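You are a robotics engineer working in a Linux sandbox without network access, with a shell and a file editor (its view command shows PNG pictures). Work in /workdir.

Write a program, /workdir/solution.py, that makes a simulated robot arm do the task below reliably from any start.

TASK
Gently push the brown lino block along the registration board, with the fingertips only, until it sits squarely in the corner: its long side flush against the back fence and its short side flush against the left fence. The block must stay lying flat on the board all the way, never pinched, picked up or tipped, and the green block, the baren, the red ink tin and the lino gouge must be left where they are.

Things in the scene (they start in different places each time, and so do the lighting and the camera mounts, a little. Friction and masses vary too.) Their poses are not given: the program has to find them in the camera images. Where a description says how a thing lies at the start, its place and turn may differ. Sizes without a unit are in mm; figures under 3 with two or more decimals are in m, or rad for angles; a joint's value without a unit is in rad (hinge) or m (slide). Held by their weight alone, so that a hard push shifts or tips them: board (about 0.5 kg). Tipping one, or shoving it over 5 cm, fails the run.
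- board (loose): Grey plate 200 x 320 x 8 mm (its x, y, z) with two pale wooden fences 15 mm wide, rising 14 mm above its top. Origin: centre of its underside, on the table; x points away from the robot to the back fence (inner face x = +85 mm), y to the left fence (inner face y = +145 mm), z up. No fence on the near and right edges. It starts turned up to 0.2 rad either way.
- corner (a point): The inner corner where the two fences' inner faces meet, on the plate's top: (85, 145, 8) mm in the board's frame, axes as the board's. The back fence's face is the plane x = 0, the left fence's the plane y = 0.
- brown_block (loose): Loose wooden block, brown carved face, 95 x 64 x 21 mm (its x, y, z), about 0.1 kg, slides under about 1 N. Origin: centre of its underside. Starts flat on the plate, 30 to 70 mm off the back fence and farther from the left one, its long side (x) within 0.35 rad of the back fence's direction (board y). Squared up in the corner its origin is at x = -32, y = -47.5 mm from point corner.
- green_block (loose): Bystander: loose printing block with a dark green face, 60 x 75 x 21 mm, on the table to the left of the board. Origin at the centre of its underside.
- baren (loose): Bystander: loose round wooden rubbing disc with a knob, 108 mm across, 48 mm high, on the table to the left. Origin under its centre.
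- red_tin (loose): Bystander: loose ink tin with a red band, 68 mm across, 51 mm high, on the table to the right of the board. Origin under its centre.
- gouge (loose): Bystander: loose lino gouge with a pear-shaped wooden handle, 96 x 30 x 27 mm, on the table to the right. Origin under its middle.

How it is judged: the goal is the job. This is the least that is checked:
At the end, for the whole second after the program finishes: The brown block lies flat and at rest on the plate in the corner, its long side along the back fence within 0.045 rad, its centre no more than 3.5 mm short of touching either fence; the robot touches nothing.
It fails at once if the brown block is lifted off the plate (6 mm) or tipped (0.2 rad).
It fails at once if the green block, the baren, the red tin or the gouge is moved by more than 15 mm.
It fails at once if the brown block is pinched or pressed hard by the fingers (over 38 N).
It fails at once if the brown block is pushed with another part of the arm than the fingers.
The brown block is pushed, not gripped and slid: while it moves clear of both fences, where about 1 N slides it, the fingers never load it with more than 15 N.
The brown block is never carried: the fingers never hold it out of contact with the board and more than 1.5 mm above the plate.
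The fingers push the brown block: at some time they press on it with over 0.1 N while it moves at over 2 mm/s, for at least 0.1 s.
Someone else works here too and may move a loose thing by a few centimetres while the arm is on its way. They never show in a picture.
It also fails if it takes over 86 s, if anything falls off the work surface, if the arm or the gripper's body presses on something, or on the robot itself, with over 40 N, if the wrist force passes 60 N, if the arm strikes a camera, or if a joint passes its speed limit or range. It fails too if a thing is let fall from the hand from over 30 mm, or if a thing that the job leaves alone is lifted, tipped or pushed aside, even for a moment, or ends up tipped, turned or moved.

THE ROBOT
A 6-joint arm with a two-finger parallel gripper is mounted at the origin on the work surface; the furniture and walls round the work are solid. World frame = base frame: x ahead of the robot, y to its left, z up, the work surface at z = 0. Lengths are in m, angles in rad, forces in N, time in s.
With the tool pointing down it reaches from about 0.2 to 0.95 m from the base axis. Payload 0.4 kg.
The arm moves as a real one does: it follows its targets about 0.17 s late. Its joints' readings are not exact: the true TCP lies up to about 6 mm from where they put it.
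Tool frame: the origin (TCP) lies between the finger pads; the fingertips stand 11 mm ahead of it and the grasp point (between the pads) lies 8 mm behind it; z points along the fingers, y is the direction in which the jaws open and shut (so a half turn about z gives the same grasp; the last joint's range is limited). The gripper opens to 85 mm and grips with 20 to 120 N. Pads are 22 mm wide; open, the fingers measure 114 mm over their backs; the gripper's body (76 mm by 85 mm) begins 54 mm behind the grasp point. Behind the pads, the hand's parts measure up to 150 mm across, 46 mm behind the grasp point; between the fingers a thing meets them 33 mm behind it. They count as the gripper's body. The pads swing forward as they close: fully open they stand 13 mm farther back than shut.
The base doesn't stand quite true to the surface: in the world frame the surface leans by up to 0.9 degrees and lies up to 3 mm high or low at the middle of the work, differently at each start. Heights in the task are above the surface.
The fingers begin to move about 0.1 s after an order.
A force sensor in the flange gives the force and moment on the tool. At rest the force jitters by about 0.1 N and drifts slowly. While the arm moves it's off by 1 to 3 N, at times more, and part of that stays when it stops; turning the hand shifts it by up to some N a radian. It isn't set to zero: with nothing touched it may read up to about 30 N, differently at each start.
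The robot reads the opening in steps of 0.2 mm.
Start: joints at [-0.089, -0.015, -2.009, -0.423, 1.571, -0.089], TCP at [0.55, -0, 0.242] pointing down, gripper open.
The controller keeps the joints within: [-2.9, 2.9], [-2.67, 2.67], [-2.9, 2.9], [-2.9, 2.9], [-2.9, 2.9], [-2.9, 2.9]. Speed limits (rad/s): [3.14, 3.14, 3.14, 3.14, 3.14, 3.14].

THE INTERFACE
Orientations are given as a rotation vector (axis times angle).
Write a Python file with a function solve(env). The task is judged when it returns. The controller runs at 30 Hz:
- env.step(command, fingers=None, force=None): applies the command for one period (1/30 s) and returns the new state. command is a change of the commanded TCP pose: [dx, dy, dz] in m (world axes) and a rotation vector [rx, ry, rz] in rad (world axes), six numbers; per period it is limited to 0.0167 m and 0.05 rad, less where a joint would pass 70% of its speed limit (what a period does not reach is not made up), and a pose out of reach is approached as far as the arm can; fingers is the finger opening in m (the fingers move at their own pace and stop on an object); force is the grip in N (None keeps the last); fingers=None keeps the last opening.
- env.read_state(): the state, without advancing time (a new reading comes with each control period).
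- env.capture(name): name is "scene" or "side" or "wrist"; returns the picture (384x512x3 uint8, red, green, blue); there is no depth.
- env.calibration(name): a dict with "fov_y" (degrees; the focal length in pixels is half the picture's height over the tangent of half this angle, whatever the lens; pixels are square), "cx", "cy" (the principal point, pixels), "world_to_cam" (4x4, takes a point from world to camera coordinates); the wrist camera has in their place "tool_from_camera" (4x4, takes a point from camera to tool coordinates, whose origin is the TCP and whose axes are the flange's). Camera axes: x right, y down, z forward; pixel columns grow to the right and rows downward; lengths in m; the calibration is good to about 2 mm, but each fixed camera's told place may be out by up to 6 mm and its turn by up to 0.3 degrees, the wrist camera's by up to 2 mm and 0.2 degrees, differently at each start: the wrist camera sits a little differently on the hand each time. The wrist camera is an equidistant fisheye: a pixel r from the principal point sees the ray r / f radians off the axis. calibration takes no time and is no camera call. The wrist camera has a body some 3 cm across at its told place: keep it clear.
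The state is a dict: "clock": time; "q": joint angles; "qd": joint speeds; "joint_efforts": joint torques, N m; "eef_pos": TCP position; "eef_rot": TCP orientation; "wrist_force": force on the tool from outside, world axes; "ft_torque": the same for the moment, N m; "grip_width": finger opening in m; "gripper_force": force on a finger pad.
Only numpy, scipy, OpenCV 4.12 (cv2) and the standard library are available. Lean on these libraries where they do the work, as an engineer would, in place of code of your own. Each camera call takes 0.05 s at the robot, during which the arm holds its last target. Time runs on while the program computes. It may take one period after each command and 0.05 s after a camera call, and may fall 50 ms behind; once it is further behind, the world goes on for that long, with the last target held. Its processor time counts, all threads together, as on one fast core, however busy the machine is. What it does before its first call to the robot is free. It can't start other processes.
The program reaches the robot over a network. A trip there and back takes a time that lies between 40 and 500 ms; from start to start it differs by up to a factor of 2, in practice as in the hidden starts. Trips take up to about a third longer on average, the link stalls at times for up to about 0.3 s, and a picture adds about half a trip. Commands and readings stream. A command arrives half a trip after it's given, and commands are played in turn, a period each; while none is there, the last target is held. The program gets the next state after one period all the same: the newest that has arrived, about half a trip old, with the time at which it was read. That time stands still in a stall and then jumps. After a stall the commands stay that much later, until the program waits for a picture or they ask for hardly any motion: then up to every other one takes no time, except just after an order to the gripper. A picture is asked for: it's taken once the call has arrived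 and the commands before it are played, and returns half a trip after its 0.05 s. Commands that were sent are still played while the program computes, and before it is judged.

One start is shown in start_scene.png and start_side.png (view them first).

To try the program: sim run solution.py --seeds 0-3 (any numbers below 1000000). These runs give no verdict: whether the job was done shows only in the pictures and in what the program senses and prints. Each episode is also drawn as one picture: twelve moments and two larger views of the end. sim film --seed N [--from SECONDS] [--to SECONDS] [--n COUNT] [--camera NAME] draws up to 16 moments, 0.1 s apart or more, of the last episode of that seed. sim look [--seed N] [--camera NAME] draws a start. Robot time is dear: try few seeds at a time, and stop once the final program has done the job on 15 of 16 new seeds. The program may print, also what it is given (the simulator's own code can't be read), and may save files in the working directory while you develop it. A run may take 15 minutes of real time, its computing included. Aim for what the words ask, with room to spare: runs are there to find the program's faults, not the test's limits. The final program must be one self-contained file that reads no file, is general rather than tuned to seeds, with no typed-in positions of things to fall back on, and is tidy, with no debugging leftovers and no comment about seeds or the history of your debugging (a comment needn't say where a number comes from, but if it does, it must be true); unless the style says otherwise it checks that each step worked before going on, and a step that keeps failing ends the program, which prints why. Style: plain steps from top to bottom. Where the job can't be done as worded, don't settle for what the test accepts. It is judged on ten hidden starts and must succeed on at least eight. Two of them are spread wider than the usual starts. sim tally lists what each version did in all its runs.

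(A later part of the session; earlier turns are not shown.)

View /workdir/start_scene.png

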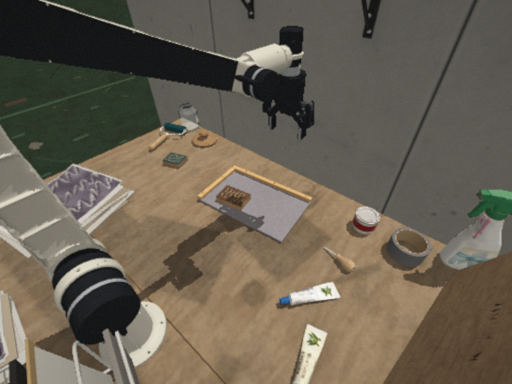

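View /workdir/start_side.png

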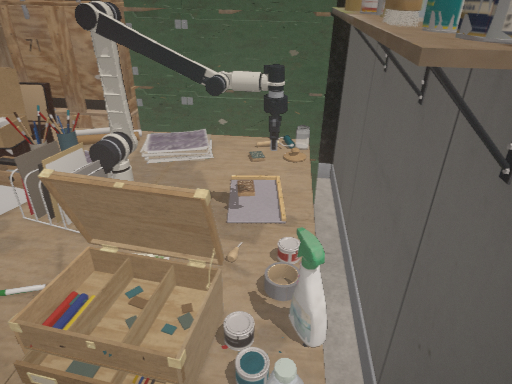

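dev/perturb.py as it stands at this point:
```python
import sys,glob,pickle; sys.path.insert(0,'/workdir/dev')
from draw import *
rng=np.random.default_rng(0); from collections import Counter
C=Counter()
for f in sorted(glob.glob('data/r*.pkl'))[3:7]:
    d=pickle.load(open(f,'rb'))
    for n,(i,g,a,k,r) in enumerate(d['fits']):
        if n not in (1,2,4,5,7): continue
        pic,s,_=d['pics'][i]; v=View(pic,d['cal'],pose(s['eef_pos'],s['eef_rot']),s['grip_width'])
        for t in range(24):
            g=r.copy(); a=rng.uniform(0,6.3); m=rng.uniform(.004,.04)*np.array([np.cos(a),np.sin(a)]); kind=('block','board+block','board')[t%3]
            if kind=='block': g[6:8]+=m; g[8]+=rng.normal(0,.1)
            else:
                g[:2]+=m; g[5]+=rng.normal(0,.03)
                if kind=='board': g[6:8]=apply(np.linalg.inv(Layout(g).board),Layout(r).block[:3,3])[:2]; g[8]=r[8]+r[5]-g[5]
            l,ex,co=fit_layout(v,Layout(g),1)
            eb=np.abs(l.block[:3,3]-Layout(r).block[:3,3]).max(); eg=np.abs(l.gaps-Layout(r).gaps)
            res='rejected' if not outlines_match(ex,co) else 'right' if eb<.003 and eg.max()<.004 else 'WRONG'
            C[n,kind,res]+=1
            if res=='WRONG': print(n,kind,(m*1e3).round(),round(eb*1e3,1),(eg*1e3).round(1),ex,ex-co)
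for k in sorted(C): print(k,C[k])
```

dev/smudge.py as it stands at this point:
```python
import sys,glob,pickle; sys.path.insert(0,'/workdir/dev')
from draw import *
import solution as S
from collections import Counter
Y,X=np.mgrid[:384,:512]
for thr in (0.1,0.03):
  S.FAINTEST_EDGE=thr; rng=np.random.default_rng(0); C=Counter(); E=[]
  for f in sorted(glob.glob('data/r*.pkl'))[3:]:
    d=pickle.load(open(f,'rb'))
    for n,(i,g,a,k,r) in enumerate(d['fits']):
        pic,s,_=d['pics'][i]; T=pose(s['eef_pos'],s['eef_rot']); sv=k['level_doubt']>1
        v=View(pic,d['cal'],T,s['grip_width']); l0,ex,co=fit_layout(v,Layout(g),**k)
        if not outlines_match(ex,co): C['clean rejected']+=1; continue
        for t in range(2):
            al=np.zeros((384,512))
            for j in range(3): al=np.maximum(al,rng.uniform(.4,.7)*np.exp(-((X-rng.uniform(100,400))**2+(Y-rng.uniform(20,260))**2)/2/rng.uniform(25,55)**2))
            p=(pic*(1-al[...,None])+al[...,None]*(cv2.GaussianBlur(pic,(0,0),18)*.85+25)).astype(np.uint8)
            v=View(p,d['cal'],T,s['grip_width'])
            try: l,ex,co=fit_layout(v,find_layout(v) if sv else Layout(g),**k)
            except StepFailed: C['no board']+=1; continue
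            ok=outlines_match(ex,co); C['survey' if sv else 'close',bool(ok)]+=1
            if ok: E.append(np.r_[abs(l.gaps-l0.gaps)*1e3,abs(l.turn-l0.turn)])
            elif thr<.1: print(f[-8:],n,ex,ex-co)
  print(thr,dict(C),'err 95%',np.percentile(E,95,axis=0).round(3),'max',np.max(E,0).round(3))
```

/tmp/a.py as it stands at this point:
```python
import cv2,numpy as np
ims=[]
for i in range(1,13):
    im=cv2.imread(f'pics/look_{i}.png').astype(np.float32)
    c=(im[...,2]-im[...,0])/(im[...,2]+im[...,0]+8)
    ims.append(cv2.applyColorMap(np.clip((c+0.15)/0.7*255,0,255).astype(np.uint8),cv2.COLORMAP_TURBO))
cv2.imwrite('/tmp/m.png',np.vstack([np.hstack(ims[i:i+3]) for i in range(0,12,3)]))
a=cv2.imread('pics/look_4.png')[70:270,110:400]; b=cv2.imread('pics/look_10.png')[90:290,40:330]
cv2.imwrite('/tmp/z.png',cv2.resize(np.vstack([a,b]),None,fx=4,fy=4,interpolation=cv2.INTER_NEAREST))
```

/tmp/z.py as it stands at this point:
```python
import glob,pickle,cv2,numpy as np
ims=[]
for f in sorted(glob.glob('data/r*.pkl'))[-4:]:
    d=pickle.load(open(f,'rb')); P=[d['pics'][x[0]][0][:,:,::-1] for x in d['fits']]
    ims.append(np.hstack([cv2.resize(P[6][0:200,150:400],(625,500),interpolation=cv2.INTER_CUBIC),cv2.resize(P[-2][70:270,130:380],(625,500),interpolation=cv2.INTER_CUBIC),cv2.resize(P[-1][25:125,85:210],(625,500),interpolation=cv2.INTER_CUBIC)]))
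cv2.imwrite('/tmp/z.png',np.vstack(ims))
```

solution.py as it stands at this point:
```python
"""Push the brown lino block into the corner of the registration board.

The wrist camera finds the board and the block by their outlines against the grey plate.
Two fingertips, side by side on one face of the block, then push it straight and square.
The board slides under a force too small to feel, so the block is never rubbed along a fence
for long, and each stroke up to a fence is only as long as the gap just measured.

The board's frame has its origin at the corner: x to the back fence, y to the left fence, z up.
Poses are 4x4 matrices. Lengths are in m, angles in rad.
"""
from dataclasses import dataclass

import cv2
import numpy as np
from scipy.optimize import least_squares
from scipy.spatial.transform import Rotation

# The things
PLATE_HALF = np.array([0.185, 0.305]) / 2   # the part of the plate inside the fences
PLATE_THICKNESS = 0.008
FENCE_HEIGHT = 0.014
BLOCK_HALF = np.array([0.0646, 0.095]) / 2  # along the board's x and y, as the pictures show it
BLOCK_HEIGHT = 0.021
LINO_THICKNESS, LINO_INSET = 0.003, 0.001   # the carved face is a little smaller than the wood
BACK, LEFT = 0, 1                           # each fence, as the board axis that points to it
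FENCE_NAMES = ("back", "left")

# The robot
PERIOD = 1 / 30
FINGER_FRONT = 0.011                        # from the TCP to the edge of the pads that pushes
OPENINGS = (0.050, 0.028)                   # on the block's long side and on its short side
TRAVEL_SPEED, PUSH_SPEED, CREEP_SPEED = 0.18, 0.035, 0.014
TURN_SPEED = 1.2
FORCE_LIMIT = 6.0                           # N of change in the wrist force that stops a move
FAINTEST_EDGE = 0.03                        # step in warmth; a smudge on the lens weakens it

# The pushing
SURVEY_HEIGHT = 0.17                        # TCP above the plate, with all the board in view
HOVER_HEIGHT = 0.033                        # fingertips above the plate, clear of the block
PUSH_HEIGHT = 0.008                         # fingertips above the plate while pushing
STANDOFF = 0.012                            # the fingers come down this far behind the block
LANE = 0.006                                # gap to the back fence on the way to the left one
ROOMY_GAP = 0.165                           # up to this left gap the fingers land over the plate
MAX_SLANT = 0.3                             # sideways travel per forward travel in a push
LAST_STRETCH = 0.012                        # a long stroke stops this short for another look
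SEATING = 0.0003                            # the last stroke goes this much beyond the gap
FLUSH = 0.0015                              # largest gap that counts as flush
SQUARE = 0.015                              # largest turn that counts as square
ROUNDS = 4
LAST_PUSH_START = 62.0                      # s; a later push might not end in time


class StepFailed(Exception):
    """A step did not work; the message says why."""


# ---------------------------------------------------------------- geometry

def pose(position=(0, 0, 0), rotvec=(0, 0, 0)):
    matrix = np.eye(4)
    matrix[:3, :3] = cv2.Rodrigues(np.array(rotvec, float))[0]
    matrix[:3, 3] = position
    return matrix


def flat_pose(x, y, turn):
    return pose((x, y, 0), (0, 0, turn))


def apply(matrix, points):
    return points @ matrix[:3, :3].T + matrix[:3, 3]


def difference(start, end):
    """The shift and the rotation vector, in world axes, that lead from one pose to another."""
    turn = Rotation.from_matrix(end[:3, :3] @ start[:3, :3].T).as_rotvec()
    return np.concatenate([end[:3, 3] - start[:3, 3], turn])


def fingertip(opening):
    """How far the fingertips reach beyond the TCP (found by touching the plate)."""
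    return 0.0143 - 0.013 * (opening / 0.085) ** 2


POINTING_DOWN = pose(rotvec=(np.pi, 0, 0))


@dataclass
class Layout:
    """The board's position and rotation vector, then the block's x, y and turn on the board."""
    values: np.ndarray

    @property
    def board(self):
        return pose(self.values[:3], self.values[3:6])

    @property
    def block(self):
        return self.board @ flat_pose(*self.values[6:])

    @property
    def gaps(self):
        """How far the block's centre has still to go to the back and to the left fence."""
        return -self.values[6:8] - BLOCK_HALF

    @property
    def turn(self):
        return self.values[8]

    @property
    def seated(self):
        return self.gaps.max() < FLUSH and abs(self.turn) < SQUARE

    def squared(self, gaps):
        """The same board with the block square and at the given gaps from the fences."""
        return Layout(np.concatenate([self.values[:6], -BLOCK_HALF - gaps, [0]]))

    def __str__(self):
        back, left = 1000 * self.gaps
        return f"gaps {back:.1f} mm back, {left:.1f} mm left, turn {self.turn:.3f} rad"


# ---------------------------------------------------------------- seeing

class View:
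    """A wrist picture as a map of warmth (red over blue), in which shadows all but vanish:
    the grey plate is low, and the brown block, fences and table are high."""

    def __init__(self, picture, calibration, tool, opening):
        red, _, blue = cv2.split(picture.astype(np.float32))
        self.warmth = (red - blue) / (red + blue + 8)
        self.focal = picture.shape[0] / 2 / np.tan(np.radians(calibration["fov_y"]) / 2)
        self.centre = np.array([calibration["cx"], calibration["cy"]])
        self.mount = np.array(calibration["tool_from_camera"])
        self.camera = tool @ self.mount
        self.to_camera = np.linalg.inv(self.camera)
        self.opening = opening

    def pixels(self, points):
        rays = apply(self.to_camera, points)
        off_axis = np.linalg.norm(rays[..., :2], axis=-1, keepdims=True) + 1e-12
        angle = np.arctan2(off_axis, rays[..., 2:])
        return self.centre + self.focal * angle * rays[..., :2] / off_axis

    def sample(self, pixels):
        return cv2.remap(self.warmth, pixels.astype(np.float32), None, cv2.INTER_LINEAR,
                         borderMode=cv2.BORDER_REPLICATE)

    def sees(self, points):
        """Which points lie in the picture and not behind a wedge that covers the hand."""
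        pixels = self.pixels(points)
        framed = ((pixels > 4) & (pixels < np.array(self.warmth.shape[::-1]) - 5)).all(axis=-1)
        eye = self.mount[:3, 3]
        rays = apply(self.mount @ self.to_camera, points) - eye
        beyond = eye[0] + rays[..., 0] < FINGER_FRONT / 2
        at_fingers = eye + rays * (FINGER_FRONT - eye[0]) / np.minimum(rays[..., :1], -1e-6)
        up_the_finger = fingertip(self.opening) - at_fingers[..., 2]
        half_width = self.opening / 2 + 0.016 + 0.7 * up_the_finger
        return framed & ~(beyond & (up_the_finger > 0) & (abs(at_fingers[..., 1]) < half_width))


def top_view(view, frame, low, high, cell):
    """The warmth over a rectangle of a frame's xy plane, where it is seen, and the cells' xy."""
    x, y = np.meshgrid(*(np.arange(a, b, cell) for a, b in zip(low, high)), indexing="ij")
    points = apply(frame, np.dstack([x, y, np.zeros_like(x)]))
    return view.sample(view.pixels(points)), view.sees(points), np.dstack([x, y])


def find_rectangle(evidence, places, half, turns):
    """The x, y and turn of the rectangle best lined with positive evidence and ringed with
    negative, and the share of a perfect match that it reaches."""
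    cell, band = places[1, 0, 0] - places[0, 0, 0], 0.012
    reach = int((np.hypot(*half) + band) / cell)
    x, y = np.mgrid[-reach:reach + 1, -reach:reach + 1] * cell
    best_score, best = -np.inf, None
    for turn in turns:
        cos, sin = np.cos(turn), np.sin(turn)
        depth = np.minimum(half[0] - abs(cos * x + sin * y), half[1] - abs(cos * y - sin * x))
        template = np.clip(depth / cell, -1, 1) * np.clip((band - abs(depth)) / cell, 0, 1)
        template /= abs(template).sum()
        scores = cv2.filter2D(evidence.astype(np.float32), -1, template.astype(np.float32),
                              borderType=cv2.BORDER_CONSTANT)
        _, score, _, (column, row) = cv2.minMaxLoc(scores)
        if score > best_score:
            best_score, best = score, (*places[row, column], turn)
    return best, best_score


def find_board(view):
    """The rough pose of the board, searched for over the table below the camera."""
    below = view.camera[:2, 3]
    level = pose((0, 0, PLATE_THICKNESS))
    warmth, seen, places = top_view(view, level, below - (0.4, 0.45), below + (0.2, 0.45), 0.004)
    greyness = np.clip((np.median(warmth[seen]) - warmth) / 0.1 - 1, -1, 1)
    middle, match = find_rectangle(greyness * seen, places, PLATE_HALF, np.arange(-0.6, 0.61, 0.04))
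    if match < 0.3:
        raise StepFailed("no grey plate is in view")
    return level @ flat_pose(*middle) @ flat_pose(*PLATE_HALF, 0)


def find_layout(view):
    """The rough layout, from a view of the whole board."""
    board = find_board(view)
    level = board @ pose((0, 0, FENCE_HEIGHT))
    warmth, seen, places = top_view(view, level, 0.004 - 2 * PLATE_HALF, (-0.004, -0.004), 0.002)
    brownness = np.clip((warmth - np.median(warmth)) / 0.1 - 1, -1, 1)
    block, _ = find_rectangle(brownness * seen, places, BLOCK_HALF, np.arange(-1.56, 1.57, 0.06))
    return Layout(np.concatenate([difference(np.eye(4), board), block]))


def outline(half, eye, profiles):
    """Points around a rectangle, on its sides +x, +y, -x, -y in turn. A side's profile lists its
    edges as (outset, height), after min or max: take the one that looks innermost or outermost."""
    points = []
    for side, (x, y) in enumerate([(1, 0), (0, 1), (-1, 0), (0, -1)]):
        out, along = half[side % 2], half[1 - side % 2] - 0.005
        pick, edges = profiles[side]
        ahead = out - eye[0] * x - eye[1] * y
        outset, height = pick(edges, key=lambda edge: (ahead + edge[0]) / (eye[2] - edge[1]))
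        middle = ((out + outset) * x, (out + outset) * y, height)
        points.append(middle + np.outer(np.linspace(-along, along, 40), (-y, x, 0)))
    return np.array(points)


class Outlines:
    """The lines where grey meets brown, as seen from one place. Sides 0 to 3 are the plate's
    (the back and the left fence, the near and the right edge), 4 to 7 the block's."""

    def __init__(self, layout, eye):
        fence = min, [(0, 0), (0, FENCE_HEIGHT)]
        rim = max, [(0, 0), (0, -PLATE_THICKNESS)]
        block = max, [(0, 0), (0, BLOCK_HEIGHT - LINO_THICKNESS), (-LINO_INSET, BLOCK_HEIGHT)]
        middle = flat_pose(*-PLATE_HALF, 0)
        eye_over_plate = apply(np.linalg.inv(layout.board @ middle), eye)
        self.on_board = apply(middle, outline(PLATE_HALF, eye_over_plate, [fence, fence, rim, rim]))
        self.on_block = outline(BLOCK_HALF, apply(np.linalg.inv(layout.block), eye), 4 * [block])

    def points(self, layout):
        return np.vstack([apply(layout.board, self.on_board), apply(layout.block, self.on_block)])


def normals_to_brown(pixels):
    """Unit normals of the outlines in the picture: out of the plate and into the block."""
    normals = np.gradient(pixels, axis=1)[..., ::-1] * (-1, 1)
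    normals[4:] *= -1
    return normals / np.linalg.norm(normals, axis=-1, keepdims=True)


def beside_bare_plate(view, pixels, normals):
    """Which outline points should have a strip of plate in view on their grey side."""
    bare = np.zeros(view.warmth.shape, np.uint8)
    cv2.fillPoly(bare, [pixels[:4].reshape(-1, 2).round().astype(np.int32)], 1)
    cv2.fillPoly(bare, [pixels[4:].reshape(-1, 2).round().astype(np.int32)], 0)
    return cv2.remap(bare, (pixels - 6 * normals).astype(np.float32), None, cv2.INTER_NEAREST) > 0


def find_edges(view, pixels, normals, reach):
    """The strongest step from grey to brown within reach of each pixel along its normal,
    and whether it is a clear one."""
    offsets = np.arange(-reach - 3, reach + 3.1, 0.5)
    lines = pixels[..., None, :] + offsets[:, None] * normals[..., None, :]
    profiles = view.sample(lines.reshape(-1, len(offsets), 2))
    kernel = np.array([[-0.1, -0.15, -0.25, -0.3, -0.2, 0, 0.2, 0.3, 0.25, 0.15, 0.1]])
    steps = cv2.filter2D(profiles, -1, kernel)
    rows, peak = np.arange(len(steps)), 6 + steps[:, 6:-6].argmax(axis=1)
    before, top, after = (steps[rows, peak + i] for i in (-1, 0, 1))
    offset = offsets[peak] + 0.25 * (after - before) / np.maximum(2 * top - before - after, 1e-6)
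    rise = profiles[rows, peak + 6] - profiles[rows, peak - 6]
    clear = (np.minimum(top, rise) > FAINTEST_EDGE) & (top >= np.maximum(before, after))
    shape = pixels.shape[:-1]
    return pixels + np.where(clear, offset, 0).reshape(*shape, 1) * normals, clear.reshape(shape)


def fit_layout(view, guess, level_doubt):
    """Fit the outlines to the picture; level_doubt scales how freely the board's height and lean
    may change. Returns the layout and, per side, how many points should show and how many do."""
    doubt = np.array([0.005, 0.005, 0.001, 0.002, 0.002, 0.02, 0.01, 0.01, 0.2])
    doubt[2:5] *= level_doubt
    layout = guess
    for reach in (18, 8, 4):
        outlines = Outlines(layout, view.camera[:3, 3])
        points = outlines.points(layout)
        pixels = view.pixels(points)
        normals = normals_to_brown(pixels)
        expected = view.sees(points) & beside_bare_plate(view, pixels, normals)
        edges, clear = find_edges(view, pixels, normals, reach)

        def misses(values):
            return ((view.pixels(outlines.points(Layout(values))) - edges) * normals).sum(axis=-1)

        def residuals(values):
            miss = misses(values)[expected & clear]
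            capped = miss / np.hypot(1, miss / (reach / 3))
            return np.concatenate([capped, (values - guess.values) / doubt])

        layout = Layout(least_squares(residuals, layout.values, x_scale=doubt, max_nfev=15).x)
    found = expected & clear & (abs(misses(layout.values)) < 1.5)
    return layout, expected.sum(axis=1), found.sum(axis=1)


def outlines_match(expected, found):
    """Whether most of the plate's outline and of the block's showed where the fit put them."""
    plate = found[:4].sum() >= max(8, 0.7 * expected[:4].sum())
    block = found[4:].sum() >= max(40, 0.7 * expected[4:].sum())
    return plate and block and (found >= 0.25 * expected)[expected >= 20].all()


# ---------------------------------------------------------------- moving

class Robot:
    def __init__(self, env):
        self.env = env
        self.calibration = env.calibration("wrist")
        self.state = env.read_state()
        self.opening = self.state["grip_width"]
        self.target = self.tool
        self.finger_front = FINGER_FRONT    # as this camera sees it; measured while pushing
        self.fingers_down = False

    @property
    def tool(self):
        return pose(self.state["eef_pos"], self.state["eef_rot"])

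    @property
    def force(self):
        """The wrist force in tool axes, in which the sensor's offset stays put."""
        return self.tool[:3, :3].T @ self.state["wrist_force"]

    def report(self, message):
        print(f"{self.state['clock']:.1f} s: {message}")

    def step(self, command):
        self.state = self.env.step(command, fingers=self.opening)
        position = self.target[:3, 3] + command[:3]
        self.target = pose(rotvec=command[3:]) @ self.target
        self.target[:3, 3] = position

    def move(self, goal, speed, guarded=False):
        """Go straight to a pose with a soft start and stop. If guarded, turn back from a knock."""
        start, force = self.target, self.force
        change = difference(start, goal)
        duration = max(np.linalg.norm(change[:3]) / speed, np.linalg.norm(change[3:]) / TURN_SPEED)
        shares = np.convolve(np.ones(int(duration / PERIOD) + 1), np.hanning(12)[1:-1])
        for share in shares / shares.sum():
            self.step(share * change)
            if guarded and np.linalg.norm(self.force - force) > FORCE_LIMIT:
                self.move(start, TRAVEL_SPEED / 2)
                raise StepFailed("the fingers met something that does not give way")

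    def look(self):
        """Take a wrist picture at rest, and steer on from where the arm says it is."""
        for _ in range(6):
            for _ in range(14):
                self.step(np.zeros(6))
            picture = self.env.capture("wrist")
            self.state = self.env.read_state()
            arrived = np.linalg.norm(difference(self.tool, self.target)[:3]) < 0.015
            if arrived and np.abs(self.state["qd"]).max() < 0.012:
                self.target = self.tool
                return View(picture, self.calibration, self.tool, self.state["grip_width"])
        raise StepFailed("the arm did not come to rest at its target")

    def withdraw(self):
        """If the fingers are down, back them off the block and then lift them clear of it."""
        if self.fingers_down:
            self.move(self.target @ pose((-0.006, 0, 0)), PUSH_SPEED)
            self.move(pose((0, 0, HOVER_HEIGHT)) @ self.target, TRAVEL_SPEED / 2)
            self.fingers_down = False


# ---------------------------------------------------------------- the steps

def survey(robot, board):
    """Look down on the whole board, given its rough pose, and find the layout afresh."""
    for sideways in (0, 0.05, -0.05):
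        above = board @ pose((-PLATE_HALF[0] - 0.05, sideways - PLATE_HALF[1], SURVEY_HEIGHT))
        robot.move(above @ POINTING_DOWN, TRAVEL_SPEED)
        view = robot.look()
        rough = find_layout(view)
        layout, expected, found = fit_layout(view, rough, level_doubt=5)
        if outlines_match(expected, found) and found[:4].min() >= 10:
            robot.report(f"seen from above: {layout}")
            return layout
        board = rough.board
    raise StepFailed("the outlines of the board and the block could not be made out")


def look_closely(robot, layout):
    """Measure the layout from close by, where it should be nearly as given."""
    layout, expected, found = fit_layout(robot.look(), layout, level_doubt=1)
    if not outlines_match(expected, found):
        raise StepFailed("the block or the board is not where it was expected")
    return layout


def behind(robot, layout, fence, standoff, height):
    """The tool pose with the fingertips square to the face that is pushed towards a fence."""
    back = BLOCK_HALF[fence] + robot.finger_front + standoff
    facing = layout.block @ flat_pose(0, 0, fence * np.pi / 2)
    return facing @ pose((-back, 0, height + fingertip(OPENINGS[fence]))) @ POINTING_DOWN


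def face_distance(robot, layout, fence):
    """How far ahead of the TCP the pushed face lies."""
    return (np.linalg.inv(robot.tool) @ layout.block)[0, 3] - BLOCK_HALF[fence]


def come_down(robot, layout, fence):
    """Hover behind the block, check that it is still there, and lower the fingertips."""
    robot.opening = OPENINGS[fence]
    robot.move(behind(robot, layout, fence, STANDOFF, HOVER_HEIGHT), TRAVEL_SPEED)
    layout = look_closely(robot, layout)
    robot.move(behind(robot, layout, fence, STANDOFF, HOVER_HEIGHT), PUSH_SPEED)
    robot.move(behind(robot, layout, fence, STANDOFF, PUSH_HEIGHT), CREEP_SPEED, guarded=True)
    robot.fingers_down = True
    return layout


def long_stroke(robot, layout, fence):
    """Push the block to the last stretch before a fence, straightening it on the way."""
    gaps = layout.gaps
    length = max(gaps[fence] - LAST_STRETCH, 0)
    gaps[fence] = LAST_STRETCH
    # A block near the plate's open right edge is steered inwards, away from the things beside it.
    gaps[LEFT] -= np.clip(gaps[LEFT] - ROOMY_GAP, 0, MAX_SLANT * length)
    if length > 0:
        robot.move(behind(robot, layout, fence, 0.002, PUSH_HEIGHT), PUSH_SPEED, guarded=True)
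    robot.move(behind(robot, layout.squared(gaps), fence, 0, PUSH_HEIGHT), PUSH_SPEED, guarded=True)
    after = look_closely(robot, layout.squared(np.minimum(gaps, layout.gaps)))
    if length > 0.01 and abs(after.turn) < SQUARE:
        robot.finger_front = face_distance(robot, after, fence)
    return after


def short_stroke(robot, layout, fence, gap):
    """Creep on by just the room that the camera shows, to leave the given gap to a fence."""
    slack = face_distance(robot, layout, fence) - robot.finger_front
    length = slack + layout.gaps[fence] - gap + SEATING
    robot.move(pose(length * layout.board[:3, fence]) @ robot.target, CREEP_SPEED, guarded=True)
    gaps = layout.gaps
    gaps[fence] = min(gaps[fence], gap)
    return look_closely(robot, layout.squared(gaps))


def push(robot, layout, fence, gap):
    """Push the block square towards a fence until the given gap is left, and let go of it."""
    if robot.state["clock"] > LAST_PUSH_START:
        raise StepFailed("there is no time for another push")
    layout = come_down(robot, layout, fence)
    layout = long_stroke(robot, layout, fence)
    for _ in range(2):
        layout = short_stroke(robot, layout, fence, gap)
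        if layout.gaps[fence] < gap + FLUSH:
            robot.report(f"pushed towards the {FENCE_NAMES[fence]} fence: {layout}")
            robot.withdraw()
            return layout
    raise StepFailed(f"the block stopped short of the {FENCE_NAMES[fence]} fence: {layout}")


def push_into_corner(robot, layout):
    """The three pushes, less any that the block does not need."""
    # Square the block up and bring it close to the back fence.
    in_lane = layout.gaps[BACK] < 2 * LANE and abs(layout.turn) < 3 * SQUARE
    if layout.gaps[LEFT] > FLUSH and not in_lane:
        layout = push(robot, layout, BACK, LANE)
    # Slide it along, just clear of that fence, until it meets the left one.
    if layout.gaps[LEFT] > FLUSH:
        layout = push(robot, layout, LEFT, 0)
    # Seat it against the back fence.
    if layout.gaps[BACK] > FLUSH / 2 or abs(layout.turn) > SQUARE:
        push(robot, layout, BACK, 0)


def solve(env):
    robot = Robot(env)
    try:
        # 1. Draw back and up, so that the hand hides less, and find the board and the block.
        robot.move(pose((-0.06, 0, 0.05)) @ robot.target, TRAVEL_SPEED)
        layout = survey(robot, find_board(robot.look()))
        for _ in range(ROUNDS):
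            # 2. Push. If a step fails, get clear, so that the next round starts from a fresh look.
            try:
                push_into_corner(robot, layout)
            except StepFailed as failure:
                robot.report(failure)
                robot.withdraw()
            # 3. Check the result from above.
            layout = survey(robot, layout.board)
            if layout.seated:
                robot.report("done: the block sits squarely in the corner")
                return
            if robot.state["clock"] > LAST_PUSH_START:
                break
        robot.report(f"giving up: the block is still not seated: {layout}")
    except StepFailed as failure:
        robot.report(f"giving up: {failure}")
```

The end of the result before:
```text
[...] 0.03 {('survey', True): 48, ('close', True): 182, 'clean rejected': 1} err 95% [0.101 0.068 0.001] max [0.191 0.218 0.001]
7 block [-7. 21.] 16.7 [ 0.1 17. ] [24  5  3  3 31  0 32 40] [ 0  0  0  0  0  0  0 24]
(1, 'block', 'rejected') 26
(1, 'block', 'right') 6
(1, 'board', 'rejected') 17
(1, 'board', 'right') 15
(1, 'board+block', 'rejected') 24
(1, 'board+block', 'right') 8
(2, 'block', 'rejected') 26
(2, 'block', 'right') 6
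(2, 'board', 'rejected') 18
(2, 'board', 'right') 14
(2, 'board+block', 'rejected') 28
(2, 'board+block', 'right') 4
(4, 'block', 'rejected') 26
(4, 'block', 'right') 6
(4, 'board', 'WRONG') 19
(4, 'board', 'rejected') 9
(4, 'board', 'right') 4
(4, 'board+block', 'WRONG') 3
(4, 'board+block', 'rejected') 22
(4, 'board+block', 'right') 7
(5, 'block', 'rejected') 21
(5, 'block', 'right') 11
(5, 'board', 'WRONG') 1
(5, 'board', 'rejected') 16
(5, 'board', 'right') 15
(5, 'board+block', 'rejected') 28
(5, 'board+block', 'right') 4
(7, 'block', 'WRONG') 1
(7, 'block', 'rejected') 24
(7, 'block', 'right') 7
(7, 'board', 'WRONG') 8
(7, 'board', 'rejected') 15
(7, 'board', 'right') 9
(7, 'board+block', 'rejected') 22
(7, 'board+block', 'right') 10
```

```bash
cd /workdir; sed -i 's/0.7 \* expected\[4:\]/0.8 * expected[4:]/; s/found >= 0.25 \* expected/found >= 0.5 * expected/' solution.py; sed -i 's/for thr in (0.1,0.03)/for thr in (0.03,)/' dev/smudge.py; OMP_NUM_THREADS=1 python3 dev/smudge.py; OMP_NUM_THREADS=1 python3 dev/perturb.py | grep -E "'block'|^[0-9] block"; awk 'length>100' solution.py
```

```text
0.03 {('survey', True): 48, ('close', True): 182, 'clean rejected': 1} err 95% [0.101 0.068 0.001] max [0.191 0.218 0.001]
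(1, 'block', 'rejected') 26
(1, 'block', 'right') 6
(2, 'block', 'rejected') 26
(2, 'block', 'right') 6
(4, 'block', 'rejected') 26
(4, 'block', 'right') 6
(5, 'block', 'rejected') 21
(5, 'block', 'right') 11
(7, 'block', 'rejected') 25
(7, 'block', 'right') 7
```

```bash
cd /workdir; md5sum solution.py; sim run solution.py --seeds 3000-3007 | grep -v drawn
```

```text
1abf7681f2e39627bf1b6897b70fe22c  solution.py
seed 3000: ran (43.26 s, 0.37 s of it while the program computed)
  peaks (forces smoothed over 0.04 s; joint_speed as a share of its limit): {'wrist_N': 1.81, 'joint_speed': 0.41}
  printed:
    4.6 s: seen from above: gaps 39.8 mm back, 171.6 mm left, turn -0.017 rad
    13.4 s: pushed towards the back fence: gaps 5.7 mm back, 165.0 mm left, turn -0.001 rad
    27.9 s: pushed towards the left fence: gaps 4.6 mm back, 0.5 mm left, turn -0.000 rad
    38.4 s: pushed towards the back fence: gaps 0.0 mm back, -0.1 mm left, turn -0.002 rad
    41.7 s: seen from above: gaps 1.1 mm back, 0.1 mm left, turn 0.002 rad
    41.7 s: done: the block sits squarely in the corner
seed 3001: ran (39.69 s, 0.39 s of it while the program computed)
  peaks (forces smoothed over 0.04 s; joint_speed as a share of its limit): {'wrist_N': 1.94, 'joint_speed': 0.42}
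  printed:
    3.9 s: seen from above: gaps 56.8 mm back, 101.7 mm left, turn 0.016 rad
    12.9 s: pushed towards the back fence: gaps 5.6 mm back, 102.9 mm left, turn -0.002 rad
    25.4 s: pushed towards the left fence: gaps 5.6 mm back, 0.8 mm left, turn -0.002 rad
    34.9 s: pushed towards the back fence: gaps 0.1 mm back, 0.3 mm left, turn -0.001 rad
    38.1 s: seen from above: gaps 0.6 mm back, 0.9 mm left, turn -0.000 rad
    38.1 s: done: the block sits squarely in the corner
seed 3002: ran (43.17 s, 0.37 s of it while the program computed)
  peaks (forces smoothed over 0.04 s; joint_speed as a share of its limit): {'wrist_N': 1.57, 'joint_speed': 0.41}
  printed:
    3.7 s: seen from above: gaps 44.1 mm back, 186.9 mm left, turn -0.308 rad
    12.8 s: pushed towards the back fence: gaps 5.6 mm back, 178.0 mm left, turn -0.001 rad
    27.7 s: pushed towards the left fence: gaps 4.2 mm back, 0.2 mm left, turn 0.002 rad
    38.2 s: pushed towards the back fence: gaps 0.1 mm back, 0.3 mm left, turn -0.002 rad
    41.6 s: seen from above: gaps 1.0 mm back, 0.5 mm left, turn 0.000 rad
    41.6 s: done: the block sits squarely in the corner
seed 3003: ran (42.88 s, 0.37 s of it while the program computed)
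  peaks (forces smoothed over 0.04 s; joint_speed as a share of its limit): {'wrist_N': 1.91, 'joint_speed': 0.4}
  printed:
    3.4 s: seen from above: gaps 98.3 mm back, 149.1 mm left, turn 0.219 rad
    13.9 s: pushed towards the back fence: gaps 5.6 mm back, 149.4 mm left, turn -0.003 rad
    27.8 s: pushed towards the left fence: gaps 4.7 mm back, 0.1 mm left, turn -0.001 rad
    38.0 s: pushed towards the back fence: gaps 0.2 mm back, 0.3 mm left, turn -0.001 rad
    41.3 s: seen from above: gaps 0.9 mm back, 0.2 mm left, turn -0.001 rad
    41.3 s: done: the block sits squarely in the corner
seed 3004: ran (42.14 s, 0.38 s of it while the program computed)
  peaks (forces smoothed over 0.04 s; joint_speed as a share of its limit): {'wrist_N': 1.64, 'joint_speed': 0.41}
  printed:
    4.9 s: seen from above: gaps 49.1 mm back, 159.7 mm left, turn -0.504 rad
    13.8 s: pushed towards the back fence: gaps 5.5 mm back, 160.4 mm left, turn -0.000 rad
    27.8 s: pushed towards the left fence: gaps 4.9 mm back, 0.4 mm left, turn 0.001 rad
    37.3 s: pushed towards the back fence: gaps 0.0 mm back, -0.0 mm left, turn -0.002 rad
    40.6 s: seen from above: gaps 1.1 mm back, 0.2 mm left, turn 0.001 rad
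    40.6 s: done: the block sits squarely in the corner
seed 3005: ran (40.24 s, 0.38 s of it while the program computed)
  peaks (forces smoothed over 0.04 s; joint_speed as a share of its limit): {'wrist_N': 1.31, 'joint_speed': 0.4}
  printed:
    3.5 s: seen from above: gaps 97.1 mm back, 75.8 mm left, turn -0.312 rad
    13.9 s: pushed towards the back fence: gaps 5.6 mm back, 77.8 mm left, turn -0.001 rad
    25.8 s: pushed towards the left fence: gaps 5.2 mm back, 0.8 mm left, turn -0.000 rad
    35.3 s: pushed towards the back fence: gaps 0.1 mm back, 0.3 mm left, turn -0.001 rad
    38.7 s: seen from above: gaps 0.6 mm back, 0.9 mm left, turn 0.000 rad
    38.7 s: done: the block sits squarely in the corner
seed 3006: ran (40.08 s, 0.39 s of it while the program computed)
  peaks (forces smoothed over 0.04 s; joint_speed as a share of its limit): {'wrist_N': 2.2, 'joint_speed': 0.42}
  printed:
    3.9 s: seen from above: gaps 77.7 mm back, 57.9 mm left, turn 0.217 rad
    13.9 s: pushed towards the back fence: gaps 5.6 mm back, 58.8 mm left, turn -0.003 rad
    25.4 s: pushed towards the left fence: gaps 6.1 mm back, 0.6 mm left, turn -0.000 rad
    35.2 s: pushed towards the back fence: gaps 0.0 mm back, 0.5 mm left, turn -0.001 rad
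    38.5 s: seen from above: gaps 0.9 mm back, 0.6 mm left, turn 0.002 rad
    38.5 s: done: the block sits squarely in the corner
seed 3007: ran (39.83 s, 0.37 s of it while the program computed)
  peaks (forces smoothed over 0.04 s; joint_speed as a share of its limit): {'wrist_N': 1.33, 'joint_speed': 0.42}
  printed:
    3.6 s: seen from above: gaps 53.8 mm back, 115.5 mm left, turn -0.614 rad
    12.6 s: pushed towards the back fence: gaps 5.6 mm back, 116.7 mm left, turn 0.000 rad
    25.6 s: pushed towards the left fence: gaps 5.1 mm back, 0.3 mm left, turn 0.002 rad
    35.0 s: pushed towards the back fence: gaps 0.2 mm back, 0.2 mm left, turn -0.001 rad
    38.3 s: seen from above: gaps 1.0 mm back, 0.2 mm left, turn -0.000 rad
    38.3 s: done: the block sits squarely in the corner
8 run
```

```bash
cd /workdir; sim run solution.py --seeds 3008-3015 | grep -v drawn; cat > /tmp/e.py <<'E'
import glob,cv2,numpy as np
A=[];B=[]
for s in range(3000,3016):
    im=cv2.imread(glob.glob(f'pics/film_*_{s}.png')[0])
    a=im[740:960,0:600].copy(); cv2.putText(a,str(s),(5,20),0,.7,(255,255,255),2); A.append(a)
    b=np.hstack([cv2.resize(x,None,fx=1.5,fy=1.5) for x in (im[55:185,85:245],im[505:635,985:1145])]); cv2.putText(b,str(s),(5,20),0,.6,(255,255,255),2); B.append(b)
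A+=[A[0]*0]*2
cv2.imwrite('/tmp/m.png',np.vstack([np.hstack(A[i:i+3]) for i in range(0,18,3)]))
cv2.imwrite('/tmp/z.png',np.vstack([np.hstack(B[i:i+4]) for i in range(0,16,4)]))
E
python3 /tmp/e.py; sim tally
```

View /tmp/m.png

View /tmp/z.png

```text
seed 3008: ran (39.66 s, 0.37 s of it while the program computed)
  peaks (forces smoothed over 0.04 s; joint_speed as a share of its limit): {'wrist_N': 1.85, 'joint_speed': 0.41}
  printed:
    3.8 s: seen from above: gaps 65.3 mm back, 95.7 mm left, turn -0.086 rad
    12.9 s: pushed towards the back fence: gaps 5.5 mm back, 96.9 mm left, turn -0.001 rad
    25.0 s: pushed towards the left fence: gaps 5.5 mm back, 0.7 mm left, turn -0.000 rad
    35.0 s: pushed towards the back fence: gaps 0.1 mm back, 0.3 mm left, turn -0.000 rad
    38.1 s: seen from above: gaps 1.0 mm back, 0.2 mm left, turn 0.001 rad
    38.1 s: done: the block sits squarely in the corner
seed 3009: ran (40.33 s, 0.38 s of it while the program computed)
  peaks (forces smoothed over 0.04 s; joint_speed as a share of its limit): {'wrist_N': 1.85, 'joint_speed': 0.4}
  printed:
    3.4 s: seen from above: gaps 47.7 mm back, 180.3 mm left, turn -0.267 rad
    12.1 s: pushed towards the back fence: gaps 5.7 mm back, 170.1 mm left, turn 0.001 rad
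    26.3 s: pushed towards the left fence: gaps 4.8 mm back, 0.3 mm left, turn 0.000 rad
    35.6 s: pushed towards the back fence: gaps 0.1 mm back, 0.3 mm left, turn -0.001 rad
    38.8 s: seen from above: gaps 0.7 mm back, 0.5 mm left, turn -0.001 rad
    38.8 s: done: the block sits squarely in the corner
seed 3010: ran (40.3 s, 0.38 s of it while the program computed)
  peaks (forces smoothed over 0.04 s; joint_speed as a share of its limit): {'wrist_N': 1.56, 'joint_speed': 0.41}
  printed:
    3.3 s: seen from above: gaps 50.9 mm back, 175.5 mm left, turn -0.062 rad
    12.1 s: pushed towards the back fence: gaps 5.7 mm back, 165.2 mm left, turn -0.003 rad
    26.2 s: pushed towards the left fence: gaps 4.3 mm back, 0.3 mm left, turn -0.000 rad
    35.5 s: pushed towards the back fence: gaps 0.2 mm back, 0.3 mm left, turn -0.001 rad
    38.8 s: seen from above: gaps 0.8 mm back, 0.1 mm left, turn 0.002 rad
    38.8 s: done: the block sits squarely in the corner
seed 3011: ran (42.36 s, 0.38 s of it while the program computed)
  peaks (forces smoothed over 0.04 s; joint_speed as a share of its limit): {'wrist_N': 1.47, 'joint_speed': 0.41}
  printed:
    4.1 s: seen from above: gaps 71.0 mm back, 174.5 mm left, turn 0.256 rad
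    13.4 s: pushed towards the back fence: gaps 5.6 mm back, 164.5 mm left, turn -0.000 rad
    27.6 s: pushed towards the left fence: gaps 4.4 mm back, 0.4 mm left, turn 0.001 rad
    37.6 s: pushed towards the back fence: gaps 0.1 mm back, 0.3 mm left, turn -0.001 rad
    40.8 s: seen from above: gaps 0.9 mm back, 0.3 mm left, turn 0.003 rad
    40.8 s: done: the block sits squarely in the corner
seed 3012: ran (39.66 s, 0.38 s of it while the program computed)
  peaks (forces smoothed over 0.04 s; joint_speed as a share of its limit): {'wrist_N': 1.91, 'joint_speed': 0.41}
  printed:
    3.4 s: seen from above: gaps 67.5 mm back, 132.3 mm left, turn -0.360 rad
    12.5 s: pushed towards the back fence: gaps 5.6 mm back, 133.4 mm left, turn -0.001 rad
    25.7 s: pushed towards the left fence: gaps 4.8 mm back, 0.1 mm left, turn 0.003 rad
    34.9 s: pushed towards the back fence: gaps 0.1 mm back, 0.4 mm left, turn -0.001 rad
    38.1 s: seen from above: gaps 0.6 mm back, 0.6 mm left, turn -0.000 rad
    38.1 s: done: the block sits squarely in the corner
seed 3013: ran (38.85 s, 0.38 s of it while the program computed)
  peaks (forces smoothed over 0.04 s; joint_speed as a share of its limit): {'wrist_N': 2.07, 'joint_speed': 0.41}
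  printed:
    3.6 s: seen from above: gaps 84.0 mm back, 57.9 mm left, turn 0.177 rad
    13.4 s: pushed towards the back fence: gaps 5.6 mm back, 59.2 mm left, turn -0.003 rad
    24.5 s: pushed towards the left fence: gaps 5.4 mm back, 0.5 mm left, turn 0.001 rad
    34.1 s: pushed towards the back fence: gaps 0.0 mm back, 0.4 mm left, turn -0.001 rad
    37.3 s: seen from above: gaps 0.7 mm back, 0.4 mm left, turn 0.003 rad
    37.3 s: done: the block sits squarely in the corner
seed 3014: ran (39.33 s, 0.34 s of it while the program computed)
  peaks (forces smoothed over 0.04 s; joint_speed as a share of its limit): {'wrist_N': 1.83, 'joint_speed': 0.4}
  printed:
    3.4 s: seen from above: gaps 39.0 mm back, 118.8 mm left, turn -0.148 rad
    11.8 s: pushed towards the back fence: gaps 5.6 mm back, 118.7 mm left, turn 0.001 rad
    24.6 s: pushed towards the left fence: gaps 4.6 mm back, 0.1 mm left, turn 0.002 rad
    34.6 s: pushed towards the back fence: gaps 0.1 mm back, 0.4 mm left, turn -0.001 rad
    37.8 s: seen from above: gaps 0.4 mm back, 0.9 mm left, turn -0.001 rad
    37.8 s: done: the block sits squarely in the corner
seed 3015: ran (39.58 s, 0.38 s of it while the program computed)
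  peaks (forces smoothed over 0.04 s; joint_speed as a share of its limit): {'wrist_N': 1.48, 'joint_speed': 0.41}
  printed:
    3.4 s: seen from above: gaps 81.9 mm back, 113.7 mm left, turn -0.079 rad
    13.0 s: pushed towards the back fence: gaps 5.5 mm back, 115.0 mm left, turn -0.005 rad
    25.6 s: pushed towards the left fence: gaps 5.5 mm back, 1.0 mm left, turn -0.008 rad
    34.9 s: pushed towards the back fence: gaps 0.0 mm back, 0.6 mm left, turn -0.001 rad
    38.1 s: seen from above: gaps 0.9 mm back, 1.0 mm left, turn 0.002 rad
    38.1 s: done: the block sits squarely in the corner
8 run
version 1, dev/probe.py: 1 runs, on seeds 0; peak wrist force 0 N, highest fall 0 mm, largest shift of a thing to be left alone 0 mm
version 2, dev/inst.py: 1 runs, on seeds 0; peak wrist force 1 N, highest fall 0 mm, largest shift of a thing to be left alone 0 mm
version 3, dev/inst.py: 2 runs, on seeds 3-4; peak wrist force 9 N, highest fall 0 mm, largest shift of a thing to be left alone 0 mm
version 4, dev/inst.py: 4 runs, on seeds 1-4; peak wrist force 2 N, highest fall 0 mm, largest shift of a thing to be left alone 0 mm
version 5, dev/inst.py: 4 runs, on seeds 107,118-119,151; peak wrist force 2 N, highest fall 0 mm, largest shift of a thing to be left alone 0 mm
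version 6, dev/inst.py: 1 runs, on seeds 127; peak wrist force 25 N, highest fall 0 mm, largest shift of a thing to be left alone 0 mm
version 7, solution.py: 8 runs, on seeds 2000-2007; peak wrist force 2 N, highest fall 0 mm, largest shift of a thing to be left alone 0 mm
version 8, dev/inst.py: 1 runs, on seeds 2000; peak wrist force 2 N, highest fall 0 mm, largest shift of a thing to be left alone 0 mm
version 9, solution.py as it stands: 16 runs, on seeds 3000-3015; peak wrist force 2 N, highest fall 0 mm, largest shift of a thing to be left alone 0 mm
```

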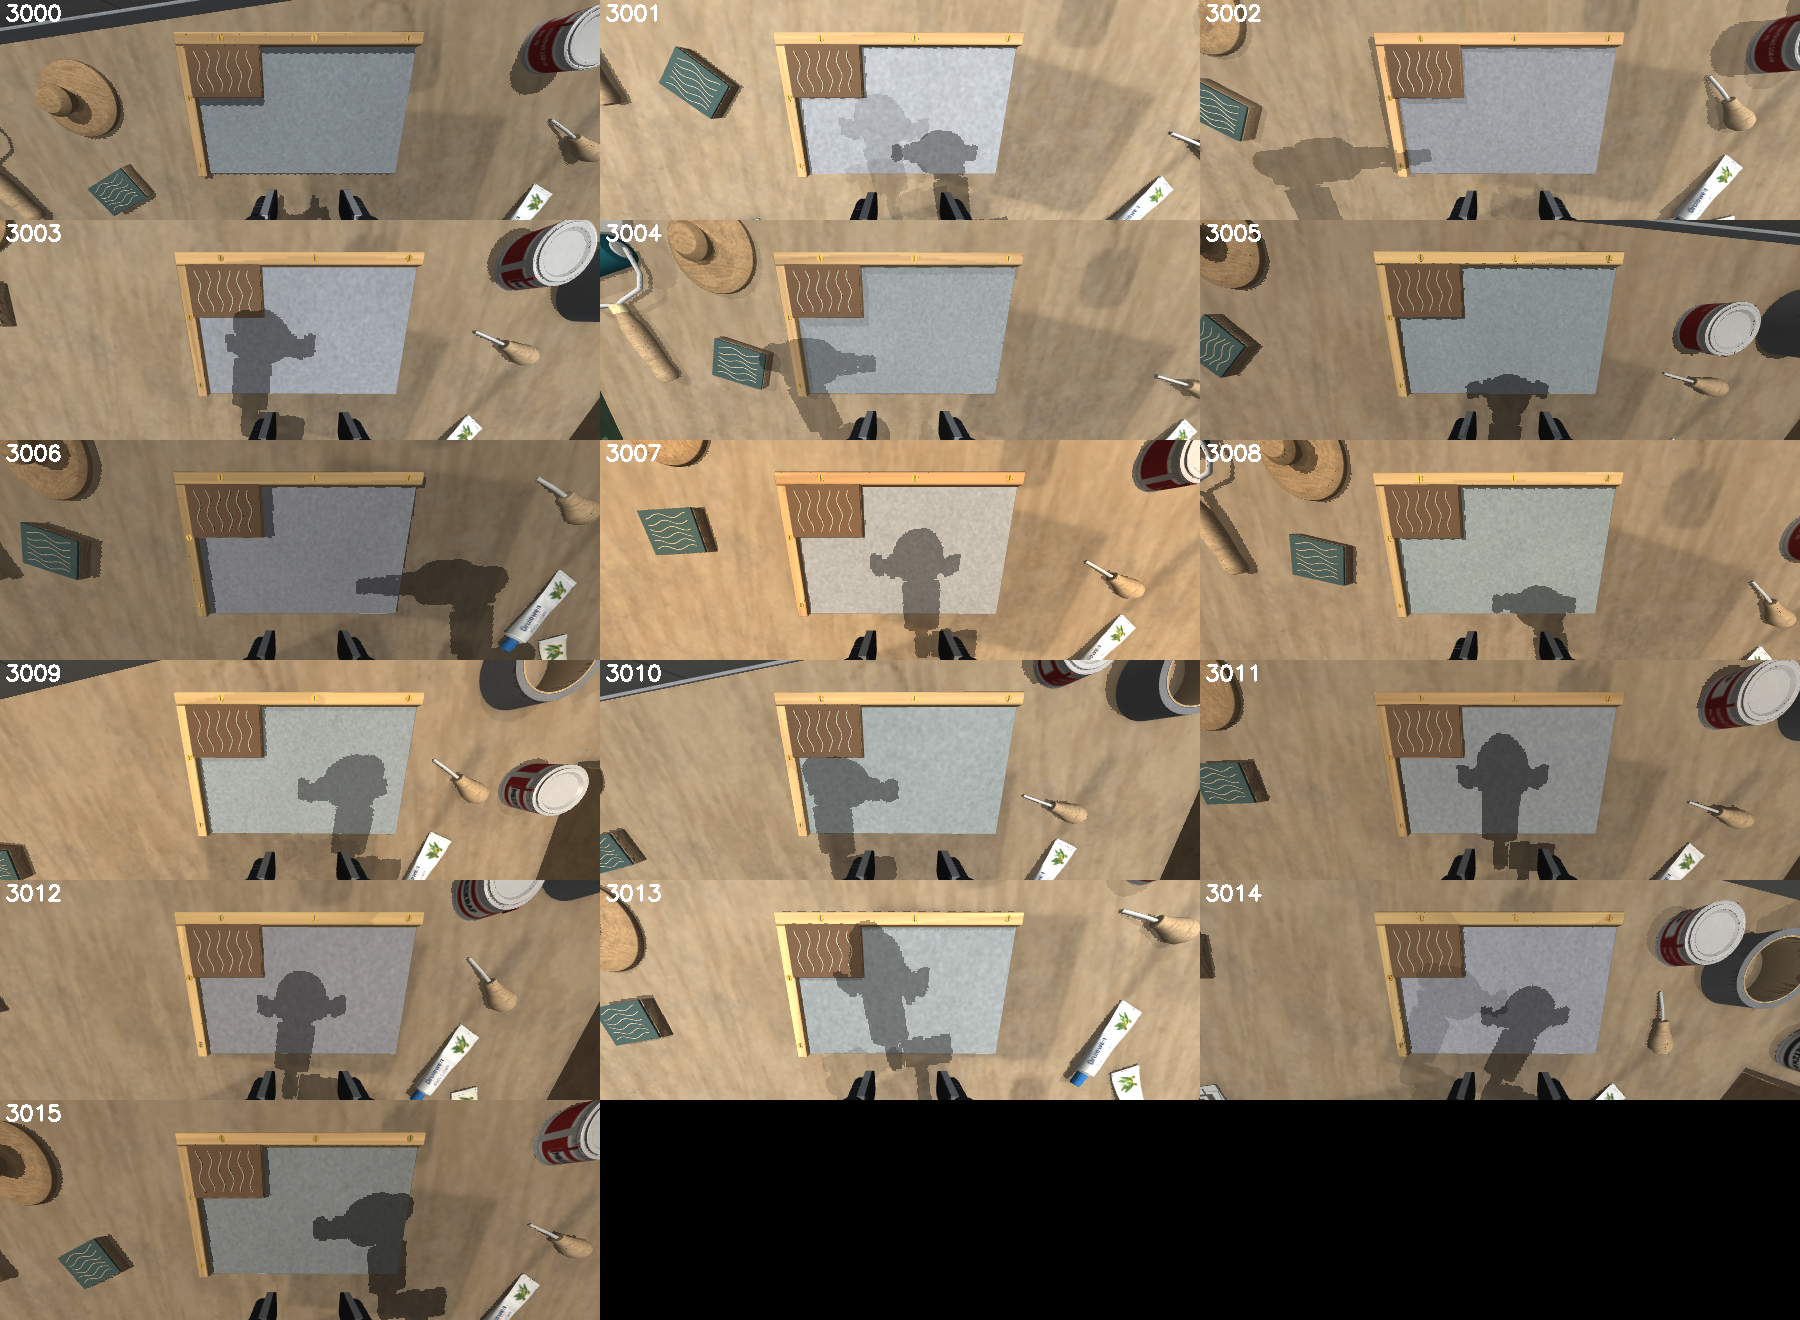

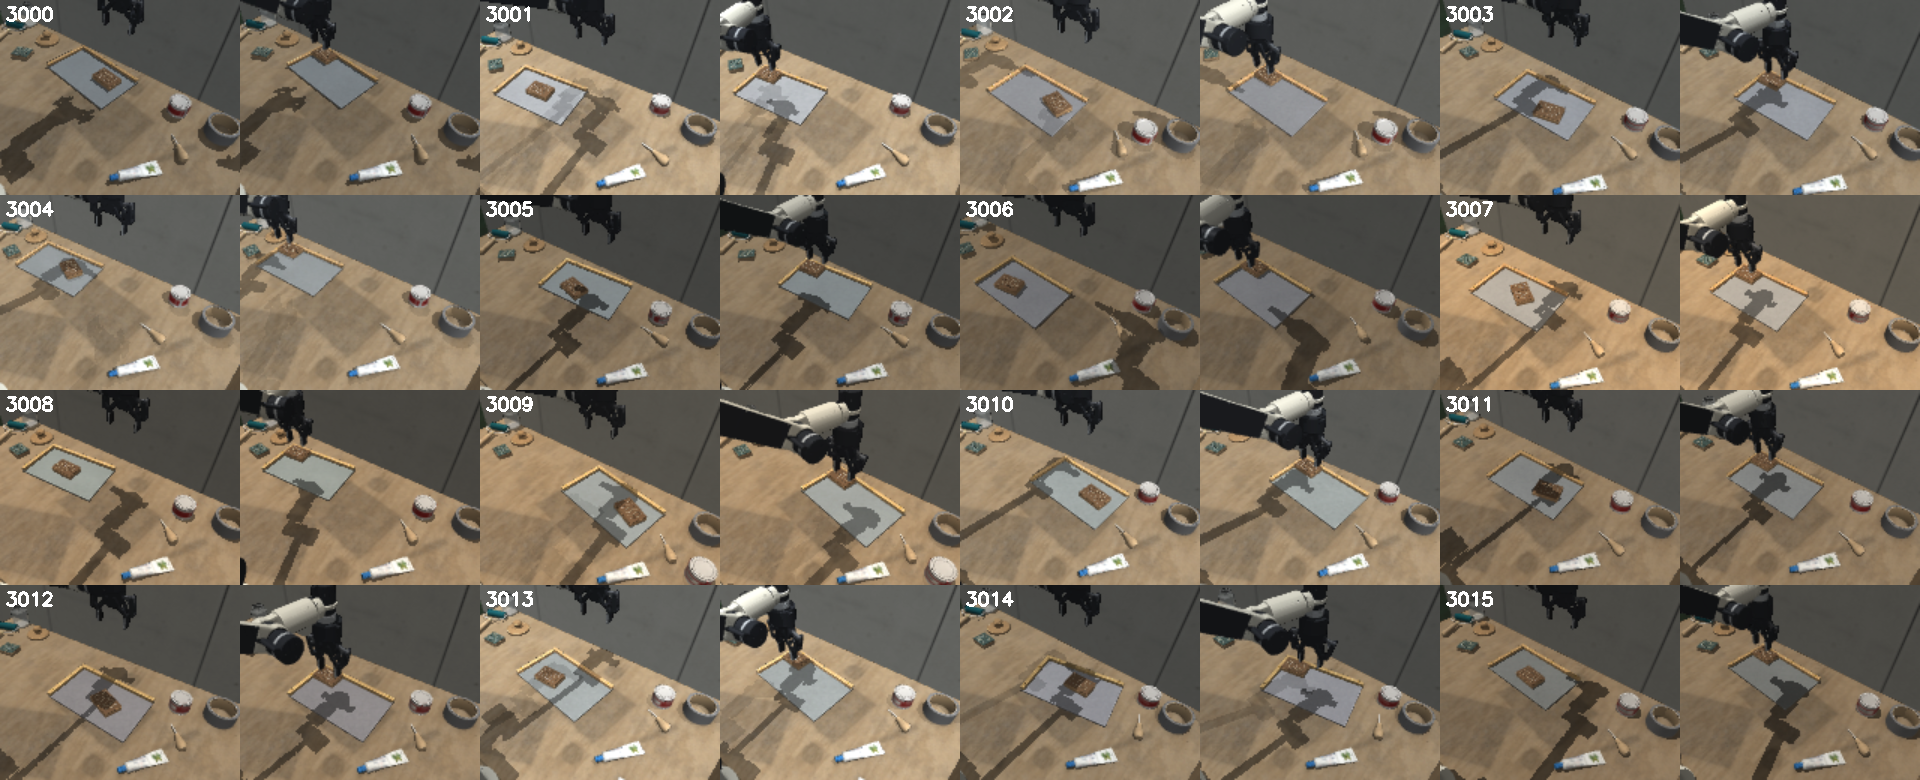

